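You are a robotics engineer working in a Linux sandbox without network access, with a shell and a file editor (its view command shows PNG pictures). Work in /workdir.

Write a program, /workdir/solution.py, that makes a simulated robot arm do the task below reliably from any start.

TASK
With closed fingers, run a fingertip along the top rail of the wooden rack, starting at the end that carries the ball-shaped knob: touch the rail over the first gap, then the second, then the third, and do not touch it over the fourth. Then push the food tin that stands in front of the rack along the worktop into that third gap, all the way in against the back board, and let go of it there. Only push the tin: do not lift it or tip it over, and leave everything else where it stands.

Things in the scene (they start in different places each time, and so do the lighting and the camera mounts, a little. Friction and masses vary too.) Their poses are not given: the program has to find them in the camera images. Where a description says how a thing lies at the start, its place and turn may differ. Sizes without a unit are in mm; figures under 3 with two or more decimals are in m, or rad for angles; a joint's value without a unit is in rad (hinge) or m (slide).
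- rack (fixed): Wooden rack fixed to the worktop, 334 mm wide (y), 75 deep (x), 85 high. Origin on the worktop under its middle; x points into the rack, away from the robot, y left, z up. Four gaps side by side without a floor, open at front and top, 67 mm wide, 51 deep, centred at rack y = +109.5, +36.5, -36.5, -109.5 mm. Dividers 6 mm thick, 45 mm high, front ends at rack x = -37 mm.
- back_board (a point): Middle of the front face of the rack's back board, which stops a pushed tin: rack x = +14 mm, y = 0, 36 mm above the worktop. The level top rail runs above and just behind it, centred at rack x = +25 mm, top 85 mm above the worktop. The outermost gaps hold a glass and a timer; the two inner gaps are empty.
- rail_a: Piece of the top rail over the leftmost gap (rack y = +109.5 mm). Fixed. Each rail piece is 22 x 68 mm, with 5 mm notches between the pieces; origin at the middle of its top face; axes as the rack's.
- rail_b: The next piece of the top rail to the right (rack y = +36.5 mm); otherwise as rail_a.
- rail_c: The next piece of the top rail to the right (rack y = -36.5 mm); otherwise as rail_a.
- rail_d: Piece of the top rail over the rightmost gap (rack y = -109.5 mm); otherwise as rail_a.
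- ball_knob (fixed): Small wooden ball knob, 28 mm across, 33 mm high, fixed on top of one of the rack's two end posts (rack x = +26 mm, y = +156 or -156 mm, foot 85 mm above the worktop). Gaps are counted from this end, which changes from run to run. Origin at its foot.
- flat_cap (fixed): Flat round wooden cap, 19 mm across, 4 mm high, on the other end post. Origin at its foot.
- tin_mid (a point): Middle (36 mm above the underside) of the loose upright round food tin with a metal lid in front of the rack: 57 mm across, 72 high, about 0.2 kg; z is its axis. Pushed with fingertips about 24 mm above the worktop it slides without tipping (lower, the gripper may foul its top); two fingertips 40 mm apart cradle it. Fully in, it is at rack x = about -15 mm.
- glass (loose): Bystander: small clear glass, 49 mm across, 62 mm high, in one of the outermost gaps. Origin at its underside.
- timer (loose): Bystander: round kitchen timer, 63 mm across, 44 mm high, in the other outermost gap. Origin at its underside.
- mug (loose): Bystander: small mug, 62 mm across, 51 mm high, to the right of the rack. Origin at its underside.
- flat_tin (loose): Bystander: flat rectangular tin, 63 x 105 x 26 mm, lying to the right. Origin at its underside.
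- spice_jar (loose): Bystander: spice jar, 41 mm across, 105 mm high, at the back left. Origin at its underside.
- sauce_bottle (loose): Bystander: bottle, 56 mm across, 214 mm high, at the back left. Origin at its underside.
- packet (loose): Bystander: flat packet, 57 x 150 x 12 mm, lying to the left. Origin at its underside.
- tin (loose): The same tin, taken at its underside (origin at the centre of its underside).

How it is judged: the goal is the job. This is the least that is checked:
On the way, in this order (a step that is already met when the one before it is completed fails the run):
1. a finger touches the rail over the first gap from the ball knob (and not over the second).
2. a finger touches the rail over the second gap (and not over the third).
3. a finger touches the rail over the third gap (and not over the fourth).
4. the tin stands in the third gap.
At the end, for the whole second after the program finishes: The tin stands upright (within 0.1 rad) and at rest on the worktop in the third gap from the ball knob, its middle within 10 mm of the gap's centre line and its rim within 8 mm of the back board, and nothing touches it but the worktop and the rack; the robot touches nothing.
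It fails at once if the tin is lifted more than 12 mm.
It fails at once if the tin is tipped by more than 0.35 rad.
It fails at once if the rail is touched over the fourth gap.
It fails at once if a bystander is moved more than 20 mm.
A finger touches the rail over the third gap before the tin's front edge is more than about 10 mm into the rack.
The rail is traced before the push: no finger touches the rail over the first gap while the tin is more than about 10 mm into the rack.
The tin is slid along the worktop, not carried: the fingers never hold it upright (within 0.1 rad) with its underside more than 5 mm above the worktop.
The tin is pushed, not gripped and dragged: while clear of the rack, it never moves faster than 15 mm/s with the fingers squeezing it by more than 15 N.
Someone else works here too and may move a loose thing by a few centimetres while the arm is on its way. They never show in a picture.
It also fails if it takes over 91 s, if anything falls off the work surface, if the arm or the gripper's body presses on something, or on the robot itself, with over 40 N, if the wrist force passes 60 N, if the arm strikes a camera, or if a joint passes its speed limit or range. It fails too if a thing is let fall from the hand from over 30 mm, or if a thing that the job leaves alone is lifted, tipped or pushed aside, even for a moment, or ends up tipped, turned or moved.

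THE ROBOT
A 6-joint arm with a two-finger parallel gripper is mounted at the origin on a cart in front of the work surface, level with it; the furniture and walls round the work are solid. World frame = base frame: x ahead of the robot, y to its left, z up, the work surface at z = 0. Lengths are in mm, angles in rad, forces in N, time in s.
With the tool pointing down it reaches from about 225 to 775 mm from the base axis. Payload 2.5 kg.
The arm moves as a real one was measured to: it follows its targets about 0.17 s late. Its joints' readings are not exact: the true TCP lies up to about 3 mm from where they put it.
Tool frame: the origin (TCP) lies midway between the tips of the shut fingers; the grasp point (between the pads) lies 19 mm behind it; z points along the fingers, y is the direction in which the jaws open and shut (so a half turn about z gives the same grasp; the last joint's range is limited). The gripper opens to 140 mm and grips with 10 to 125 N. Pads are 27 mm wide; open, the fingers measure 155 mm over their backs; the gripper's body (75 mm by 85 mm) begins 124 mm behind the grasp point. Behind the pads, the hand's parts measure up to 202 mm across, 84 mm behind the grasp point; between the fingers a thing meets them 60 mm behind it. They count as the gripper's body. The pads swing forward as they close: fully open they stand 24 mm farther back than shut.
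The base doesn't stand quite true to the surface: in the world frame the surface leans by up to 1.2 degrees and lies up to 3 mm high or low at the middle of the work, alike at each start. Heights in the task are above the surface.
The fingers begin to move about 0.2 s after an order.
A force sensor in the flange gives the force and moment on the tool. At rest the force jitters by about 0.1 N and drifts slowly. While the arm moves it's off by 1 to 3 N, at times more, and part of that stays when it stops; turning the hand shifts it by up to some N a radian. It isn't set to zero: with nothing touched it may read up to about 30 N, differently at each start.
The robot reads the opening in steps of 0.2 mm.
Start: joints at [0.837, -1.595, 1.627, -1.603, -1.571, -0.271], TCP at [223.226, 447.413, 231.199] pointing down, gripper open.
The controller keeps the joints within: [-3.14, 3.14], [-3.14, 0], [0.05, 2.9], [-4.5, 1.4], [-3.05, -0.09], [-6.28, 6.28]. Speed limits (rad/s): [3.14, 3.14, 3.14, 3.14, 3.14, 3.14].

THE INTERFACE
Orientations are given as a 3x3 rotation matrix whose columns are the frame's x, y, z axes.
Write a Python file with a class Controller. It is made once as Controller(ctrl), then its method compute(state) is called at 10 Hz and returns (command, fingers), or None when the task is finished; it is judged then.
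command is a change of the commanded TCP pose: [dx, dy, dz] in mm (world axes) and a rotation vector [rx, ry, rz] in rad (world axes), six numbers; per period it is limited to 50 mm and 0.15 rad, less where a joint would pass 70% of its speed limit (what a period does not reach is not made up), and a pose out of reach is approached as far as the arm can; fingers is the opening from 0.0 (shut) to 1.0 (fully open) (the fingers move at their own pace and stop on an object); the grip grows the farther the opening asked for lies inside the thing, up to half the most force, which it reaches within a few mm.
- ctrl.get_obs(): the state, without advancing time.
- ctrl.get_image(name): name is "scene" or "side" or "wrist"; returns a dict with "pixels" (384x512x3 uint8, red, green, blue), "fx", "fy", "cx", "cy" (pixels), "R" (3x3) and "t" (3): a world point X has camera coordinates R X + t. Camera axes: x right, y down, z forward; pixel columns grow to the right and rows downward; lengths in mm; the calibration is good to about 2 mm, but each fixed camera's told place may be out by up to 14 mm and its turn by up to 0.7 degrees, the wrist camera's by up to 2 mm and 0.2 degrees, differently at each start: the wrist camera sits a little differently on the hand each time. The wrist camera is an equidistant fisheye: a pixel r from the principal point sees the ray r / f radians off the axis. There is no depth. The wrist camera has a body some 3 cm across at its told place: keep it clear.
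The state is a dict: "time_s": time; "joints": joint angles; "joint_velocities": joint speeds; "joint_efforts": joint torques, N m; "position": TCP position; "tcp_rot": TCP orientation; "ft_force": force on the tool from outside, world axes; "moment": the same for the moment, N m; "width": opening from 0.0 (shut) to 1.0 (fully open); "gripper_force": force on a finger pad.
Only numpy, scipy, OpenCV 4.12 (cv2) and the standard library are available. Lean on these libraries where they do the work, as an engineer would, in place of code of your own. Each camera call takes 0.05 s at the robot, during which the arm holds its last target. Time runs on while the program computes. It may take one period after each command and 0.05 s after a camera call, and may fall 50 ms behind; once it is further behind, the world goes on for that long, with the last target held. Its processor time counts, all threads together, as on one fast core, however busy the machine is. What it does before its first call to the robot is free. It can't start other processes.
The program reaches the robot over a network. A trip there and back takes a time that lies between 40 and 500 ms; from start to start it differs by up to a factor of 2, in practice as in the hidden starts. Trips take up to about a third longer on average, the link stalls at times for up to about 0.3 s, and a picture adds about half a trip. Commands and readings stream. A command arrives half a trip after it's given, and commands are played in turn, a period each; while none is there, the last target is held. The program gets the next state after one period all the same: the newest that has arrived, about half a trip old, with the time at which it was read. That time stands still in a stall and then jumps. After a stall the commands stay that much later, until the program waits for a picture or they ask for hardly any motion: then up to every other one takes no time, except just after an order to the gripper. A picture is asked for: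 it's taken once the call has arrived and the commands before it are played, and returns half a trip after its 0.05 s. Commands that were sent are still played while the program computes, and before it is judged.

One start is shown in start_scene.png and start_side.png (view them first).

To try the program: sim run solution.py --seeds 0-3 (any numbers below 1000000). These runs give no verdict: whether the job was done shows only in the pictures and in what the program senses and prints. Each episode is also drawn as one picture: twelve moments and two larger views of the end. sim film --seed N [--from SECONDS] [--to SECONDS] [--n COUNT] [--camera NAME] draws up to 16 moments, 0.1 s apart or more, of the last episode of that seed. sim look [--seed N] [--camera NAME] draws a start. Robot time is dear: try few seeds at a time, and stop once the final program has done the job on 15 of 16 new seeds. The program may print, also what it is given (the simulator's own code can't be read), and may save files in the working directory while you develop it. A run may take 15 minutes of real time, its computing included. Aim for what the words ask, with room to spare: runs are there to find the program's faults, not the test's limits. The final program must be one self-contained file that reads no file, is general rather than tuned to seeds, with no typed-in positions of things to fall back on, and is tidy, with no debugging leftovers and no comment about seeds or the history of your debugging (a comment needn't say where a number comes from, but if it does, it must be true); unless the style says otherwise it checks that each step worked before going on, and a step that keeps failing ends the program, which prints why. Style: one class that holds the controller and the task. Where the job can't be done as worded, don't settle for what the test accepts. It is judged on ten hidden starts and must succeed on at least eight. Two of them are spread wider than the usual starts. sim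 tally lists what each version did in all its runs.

View /workdir/start_scene.png

View /workdir/start_side.png

```bash
cd /workdir; ls -la; sim --help; sim run --help; sim film --help; sim look --help; nproc; python3 -c "import scipy, cv2, numpy; print(scipy.__version__, numpy.__version__)"; python3 -c "import matplotlib"
```

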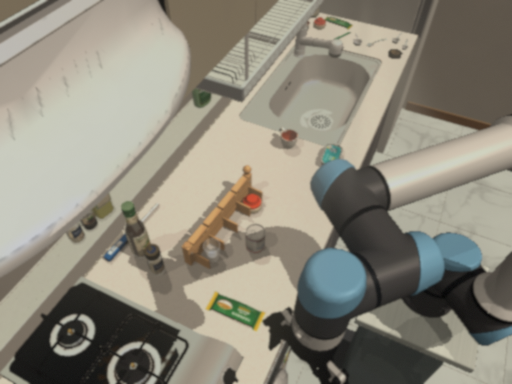

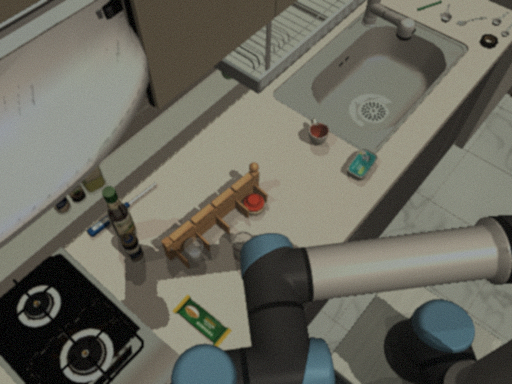

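```text
total 588
drwxr-xr-x  3 agent agent   4096 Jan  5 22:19 .
drwxr-xr-x 23 root  root    4096 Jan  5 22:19 ..
drwxr-xr-x  2 agent agent   4096 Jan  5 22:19 pics
-rw-r--r--  1 agent agent 238238 Jan  1  1970 start_scene.png
-rw-r--r--  1 agent agent 347841 Jan  1  1970 start_side.png
usage: sim [-h] {run,look,film,tally} ...

positional arguments:
  {run,look,film,tally}

options:
  -h, --help            show this help message and exit
usage: sim run [-h] [--seeds SEEDS] [--film] program

positional arguments:
  program

options:
  -h, --help     show this help message and exit
  --seeds SEEDS
  --film
usage: sim film [-h] [--seed SEED] [--from START] [--to STOP] [--n N]
                [--camera CAMERA]

options:
  -h, --help       show this help message and exit
  --seed SEED
  --from START
  --to STOP
  --n N
  --camera CAMERA
usage: sim look [-h] [--seed SEED] [--camera CAMERA]

options:
  -h, --help       show this help message and exit
  --seed SEED
  --camera CAMERA
4
1.16.1 2.3.5
Traceback (most recent call last):
  File "<string>", line 1, in <module>
    import matplotlib
ModuleNotFoundError: No module named 'matplotlib'
```

```bash
cd /workdir; sim look --seed 1; sim look --seed 2 --camera wrist; sim look --seed 3 --camera scene; ls pics; sim tally
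```

```text
picture: /workdir/pics/look_1.png
picture: /workdir/pics/look_2.png
picture: /workdir/pics/look_3.png
look_1.png
look_2.png
look_3.png
no runs yet
```

View /workdir/pics/look_1.png

View /workdir/pics/look_2.png

View /workdir/pics/look_3.png

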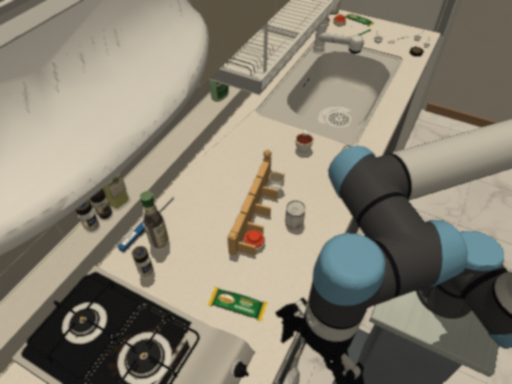

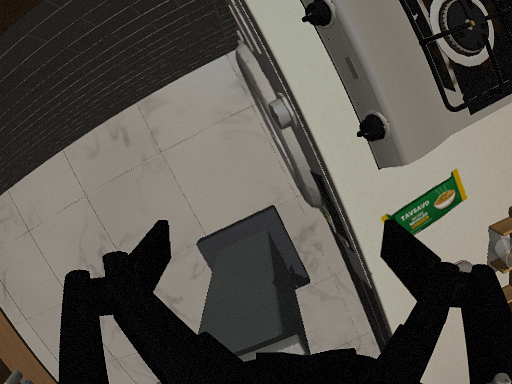

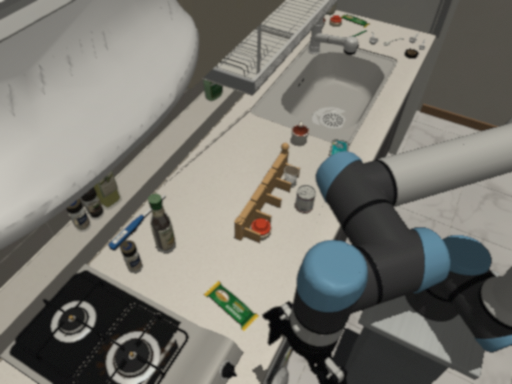

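```bash
cd /workdir; mkdir -p d; cat > p0.py <<'E'
import numpy as np, pickle, time
np.set_printoptions(precision=3,suppress=True)
class Controller:
    def __init__(s,c): s.c=c
    def compute(s,st):
        print(st)
        D={n:s.c.get_image(n) for n in ('scene','side','wrist')}
        for n,i in D.items():
            R=np.array(i['R']);t=np.array(i['t']);print(n,i.keys(),i['fx'],i['fy'],i['cx'],i['cy'],-R.T@t,'\n',R)
        T=np.array(st['tcp_rot']);print('cam in tool',T.T@(-R.T@t-st['position']),'\n',T.T@R.T)
        D['st']=st
        pickle.dump(D,open('d/p0_%d.pkl'%(time.time()*1000%1e8),'wb'))
        return None
E
sim run p0.py --seeds 0; ls d pics
```

```text
seed 0: ran (1.74 s)
  peaks (forces smoothed over 0.04 s; joint_speed as a share of its limit): {'wrist_N': 0.02, 'joint_speed': 0.0}
  printed:
    {'time_s': 0.0, 'joints': array([ 0.837, -1.595,  1.627, -1.604, -1.571, -0.271]), 'joint_velocities': array([ 0.   , -0.   , -0.001, -0.001, -0.001,  0.   ]), 'joint_efforts': array([ -0.388, -21.715, -23.726,  -2.71 ,  -0.02 ,   0.02 ]), 'position': array([223.223, 447.41 , 231.193]), 'tcp_rot': array([[ 0.446,  0.895, -0.   ],
           [ 0.895, -0.446, -0.   ],
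           [-0.   ,  0.   , -1.   ]]), 'ft_force': array([  3.492,   6.58 , -11.014]), 'moment': array([ 0.154, -0.2  , -0.07 ]), 'gripper_force': 0.0, 'width': 1.000692857142857}
    scene dict_keys(['pixels', 'fx', 'fy', 'cx', 'cy', 'R', 't']) 427.7440040464434 427.7440040464434 252.6542356670835 191.48768658015914 [ 191.755  701.905 1034.504] 
     [[-0.907 -0.421  0.002]
     [-0.321  0.688 -0.651]
     [ 0.273 -0.591 -0.759]]
    side dict_keys(['pixels', 'fx', 'fy', 'cx', 'cy', 'R', 't']) 494.53578373852224 494.53578373852224 247.5275636453163 190.46594524838412 [ 107.758  526.417 1181.021] 
     [[-0.777 -0.629  0.01 ]
     [-0.532  0.649 -0.544]
     [ 0.336 -0.428 -0.839]]
    wrist dict_keys(['pixels', 'fx', 'fy', 'cx', 'cy', 'R', 't']) 337.83849150375335 337.83849150375335 251.85499477406756 192.17025166798584 [243.968 525.06  456.065] 
     [[ 0.894 -0.447 -0.001]
     [-0.435 -0.87   0.232]
     [-0.105 -0.208 -0.973]]
    cam in tool [  78.741  -16.103 -224.873] 
     [[-0.001 -0.973 -0.232]
     [ 1.    -0.001 -0.001]
     [ 0.001 -0.232  0.973]]
1 run
d:
p0_87824606.pkl

pics:
look_1.png
look_2.png
look_3.png
```

```bash
cd /workdir; cat > u.py <<'E'
import numpy as np, pickle, cv2, glob
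np.set_printoptions(precision=2,suppress=True,linewidth=150)
def proj(i,X,fish):
    P=np.asarray(X)@np.array(i['R']).T+i['t']
    if fish:
        r=np.hypot(P[...,0],P[...,1]); k=np.arctan2(r,P[...,2])/np.maximum(r,1e-9)
    else: k=1/P[...,2]
    return np.stack([P[...,0]*k*i['fx']+i['cx'],P[...,1]*k*i['fy']+i['cy']],-1)
def ortho(i,fish,z=0,x=(200,950),y=(-500,500),s=1):
    X,Y=np.meshgrid(np.arange(x[1],x[0],-s),np.arange(y[1],y[0],-s),indexing='ij')
    p=proj(i,np.stack([X,Y,0*X+z],-1),fish).astype(np.float32)
    return cv2.remap(i['pixels'][...,::-1].copy(),p[...,0],p[...,1],cv2.INTER_CUBIC)
E
python3 -c "
from u import *
D=pickle.load(open(glob.glob('d/p0*')[0],'rb'))
o=ortho(D['scene'],0)
for k in range(0,1000,100): o[:,k]=(255,0,0)
for k in range(50,750,100): o[k]=(255,0,0)
cv2.imwrite('pics/o.png',o)
"; for s in 4 5 6 7 8 9 10 11 12 13 14 15; do sim look --seed $s >/dev/null; done; python3 -c "
import cv2,numpy as np
I=[cv2.imread('pics/look_%d.png'%s)[90:350,80:400] for s in range(4,16)]
cv2.imwrite('pics/m.png',cv2.resize(np.vstack([np.hstack(I[k:k+4]) for k in (0,4,8)]),None,fx=1.4,fy=1.4,interpolation=cv2.INTER_CUBIC))"; sim tally
```

View /workdir/pics/o.png

View /workdir/pics/m.png

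```text
version 1, p0.py: 1 runs, on seeds 0; peak wrist force 0 N, highest fall 0 mm, largest shift of a thing to be left alone 0 mm
The program as it stands hasn't run.
```

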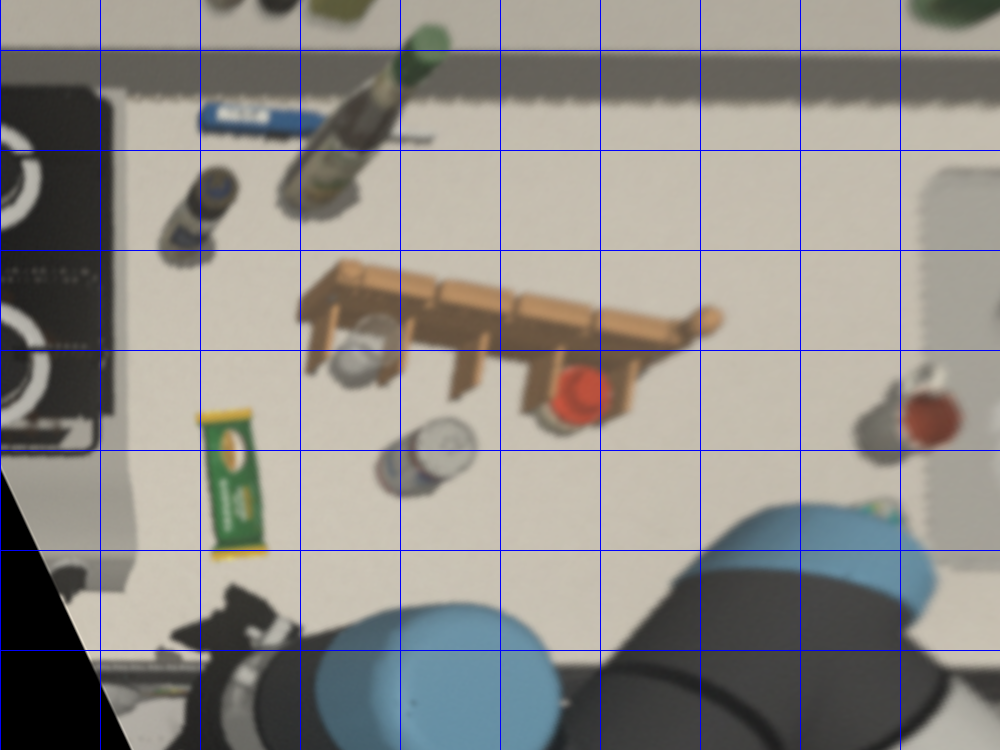

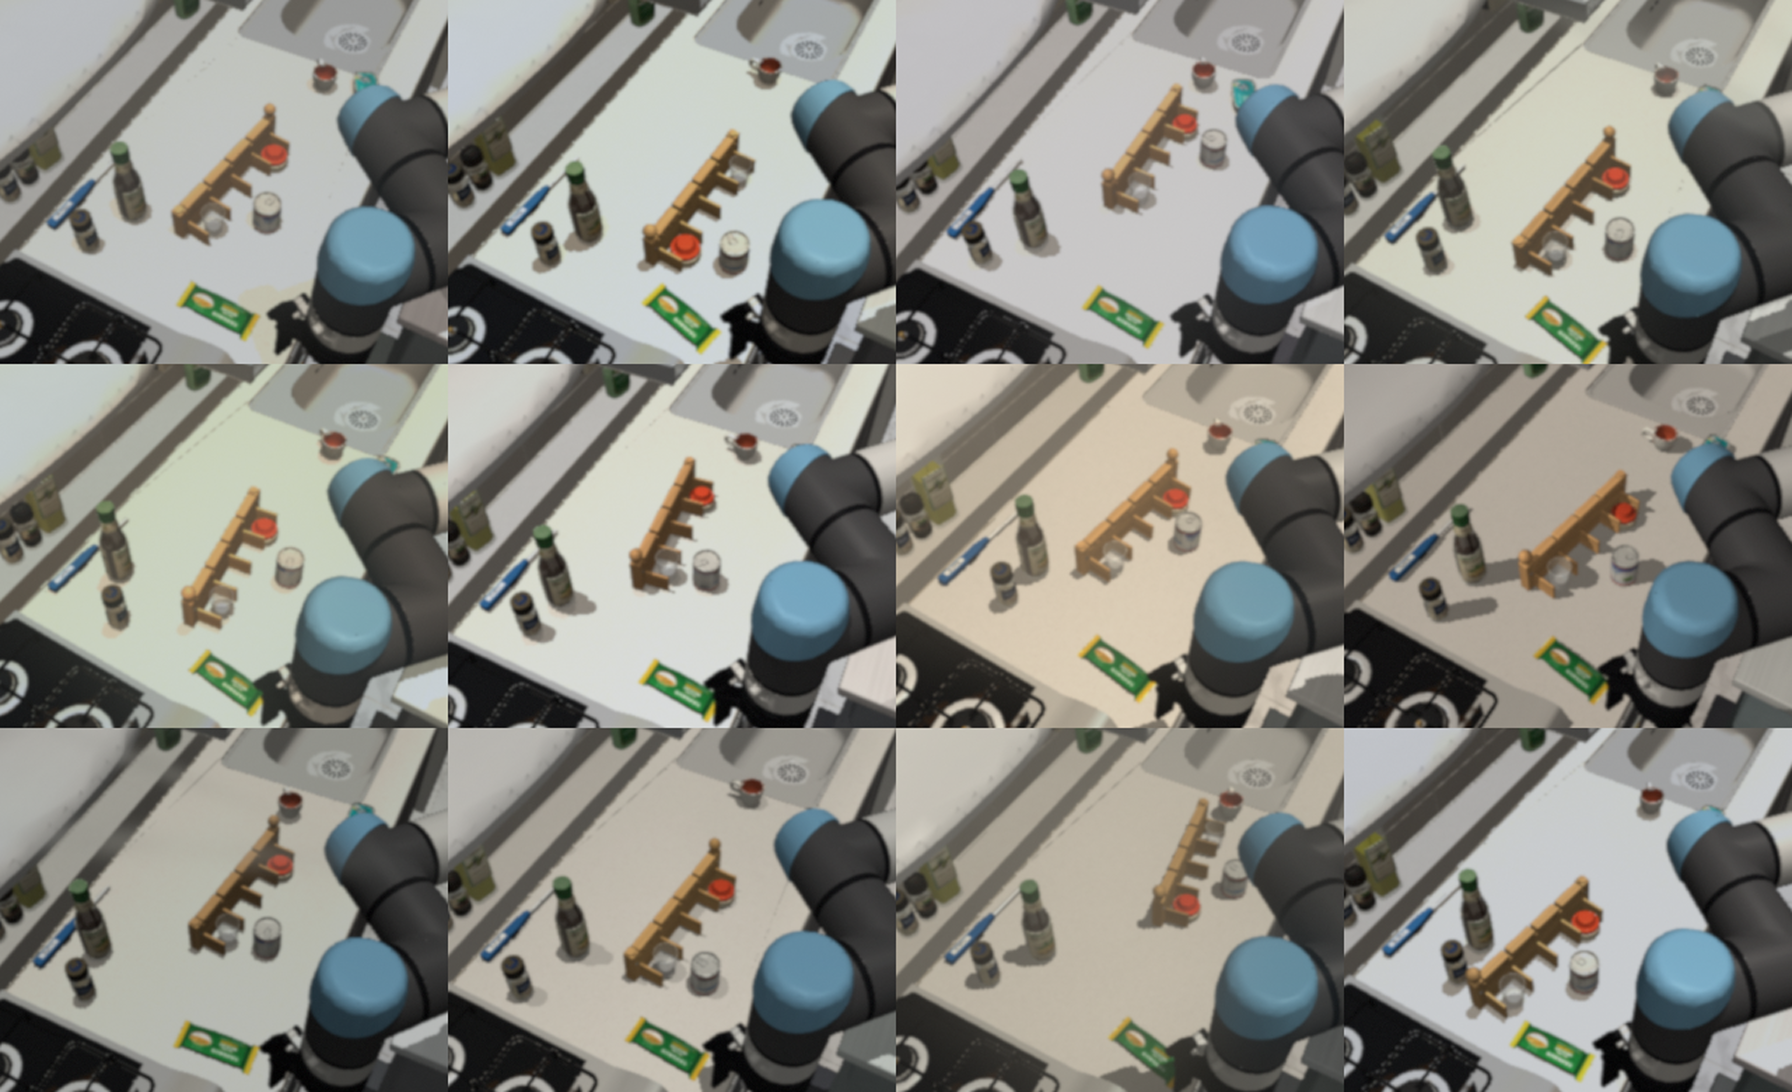

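```bash
cd /workdir; cat > p1.py <<'E'
import numpy as np, pickle, time
from scipy.spatial.transform import Rotation as Ro
np.set_printoptions(precision=2,suppress=True)
def rot(yaw,tilt): return Ro.from_euler('ZY',[yaw,-tilt]).as_matrix()@np.diag([1,-1,-1.])
class Controller:
    def __init__(s,c):
        s.c=c; s.g=s.run(); s.f=1.
    def compute(s,st):
        s.st=st
        return next(s.g,None)
    def move(s,p,R,v=200):
        p=np.array(p,float);d=p-s.p; w=Ro.from_matrix(R@s.R.T).as_rotvec()
        n=int(max(np.linalg.norm(d)/v,np.linalg.norm(w)/.7)*10)+4
        u=np.diff(.5-.5*np.cos(np.linspace(0,np.pi,n+1)))
        for k in u: yield np.r_[d*k,w*k],s.f
        s.p,s.R=p,R
        for k in range(8):
            yield np.zeros(6),s.f
        print(s.st['time_s'],s.st['position']-p,s.st['ft_force'],s.st['joints'],s.st['width'])
    def run(s):
        s.p=s.st['position'].copy(); s.R=s.st['tcp_rot'].copy()
        D={n:s.c.get_image(n) for n in ('scene','side')}; D['w']=[]
        for p,R,f in [((470,60,240),rot(0,.35),1),((470,-60,170),rot(0,.35),1),((480,0,130),rot(0,.35),.25)]:
            s.f=f
            yield from s.move(p,R)
            i=s.c.get_image('wrist'); i['st']=s.st; D['w'].append(i)
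        D['end']={n:s.c.get_image(n) for n in ('scene','side')}
        pickle.dump(D,open('d/p1_%d.pkl'%(D['scene']['fx']*100),'wb')); print(D['scene']['fx'])
E
sim run p1.py --seeds 10-11;sim run p1.py --seeds 14-15; python3 -c "
from u import *
F=sorted(glob.glob('d/p1*'));print(F)
cv2.imwrite('pics/m.png',np.vstack([np.hstack([i['pixels'][...,::-1] for i in pickle.load(open(f,'rb'))['w']]) for f in F]))"
```

View /workdir/pics/m.png

```text
seed 10: ran (9.19 s)
  peaks (forces smoothed over 0.04 s; joint_speed as a share of its limit): {'wrist_N': 0.77, 'joint_speed': 0.22}
  printed:
    3.7 [-0.   -0.    0.01] [ 3.42 12.77  6.83] [-0.22 -1.94  2.02 -1.99 -1.5  -0.2 ] 1.000692857142857
    5.675 [0.   0.   0.01] [ 3.45 12.88  6.54] [-0.55 -1.92  2.17 -2.13 -1.39 -0.53] 1.000692857142857
    7.3417 [0.   0.01 0.01] [ 3.61 12.26  6.66] [-0.38 -1.86  2.25 -2.29 -1.44 -0.36] 0.24981428571428568
    427.7440040464434
seed 11: ran (9.39 s)
  peaks (forces smoothed over 0.04 s; joint_speed as a share of its limit): {'wrist_N': 0.77, 'joint_speed': 0.22}
  printed:
    3.75 [-0. -0. -0.] [-7.36  4.59 -4.84] [-0.22 -1.94  2.02 -1.99 -1.5  -0.2 ] 1.000692857142857
    5.7417 [-0. -0. -0.] [-7.44  4.15 -4.3 ] [-0.55 -1.92  2.17 -2.13 -1.39 -0.53] 1.000692857142857
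    7.4417 [-0. -0.  0.] [-7.42  4.1  -4.3 ] [-0.38 -1.86  2.25 -2.29 -1.44 -0.36] 0.24981428571428568
    427.7440040464434
seed 10 drawn, picture: /workdir/pics/film_3_10.png
seed 11 drawn, picture: /workdir/pics/film_3_11.png
2 run
seed 14: ran (9.24 s)
  peaks (forces smoothed over 0.04 s; joint_speed as a share of its limit): {'wrist_N': 0.77, 'joint_speed': 0.22}
  printed:
    3.7167 [ 0. -0. -0.] [ 4.06  4.04 -2.08] [-0.22 -1.94  2.02 -1.99 -1.5  -0.2 ] 1.000692857142857
    5.6917 [-0. -0. -0.] [ 4.43  3.81 -2.12] [-0.55 -1.92  2.17 -2.13 -1.39 -0.53] 1.000692857142857
    7.3667 [ 0. -0. -0.] [ 3.92  3.24 -1.8 ] [-0.38 -1.86  2.25 -2.29 -1.44 -0.36] 0.24981428571428568
    427.7440040464434
seed 15: ran (9.08 s)
  peaks (forces smoothed over 0.04 s; joint_speed as a share of its limit): {'wrist_N': 0.77, 'joint_speed': 0.22}
  printed:
    3.675 [-0.    0.   -0.01] [-0.97 -2.48  3.46] [-0.22 -1.94  2.02 -1.99 -1.5  -0.2 ] 1.000692857142857
    5.6333 [0. 0. 0.] [-0.58 -2.44  4.03] [-0.55 -1.92  2.17 -2.13 -1.39 -0.53] 1.000692857142857
    7.2833 [0.   0.01 0.  ] [-0.68 -2.94  3.87] [-0.38 -1.86  2.25 -2.29 -1.44 -0.36] 0.24981428571428568
    427.7440040464434
seed 14 drawn, picture: /workdir/pics/film_5_14.png
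seed 15 drawn, picture: /workdir/pics/film_5_15.png
2 run
['d/p1_42774.pkl']
```

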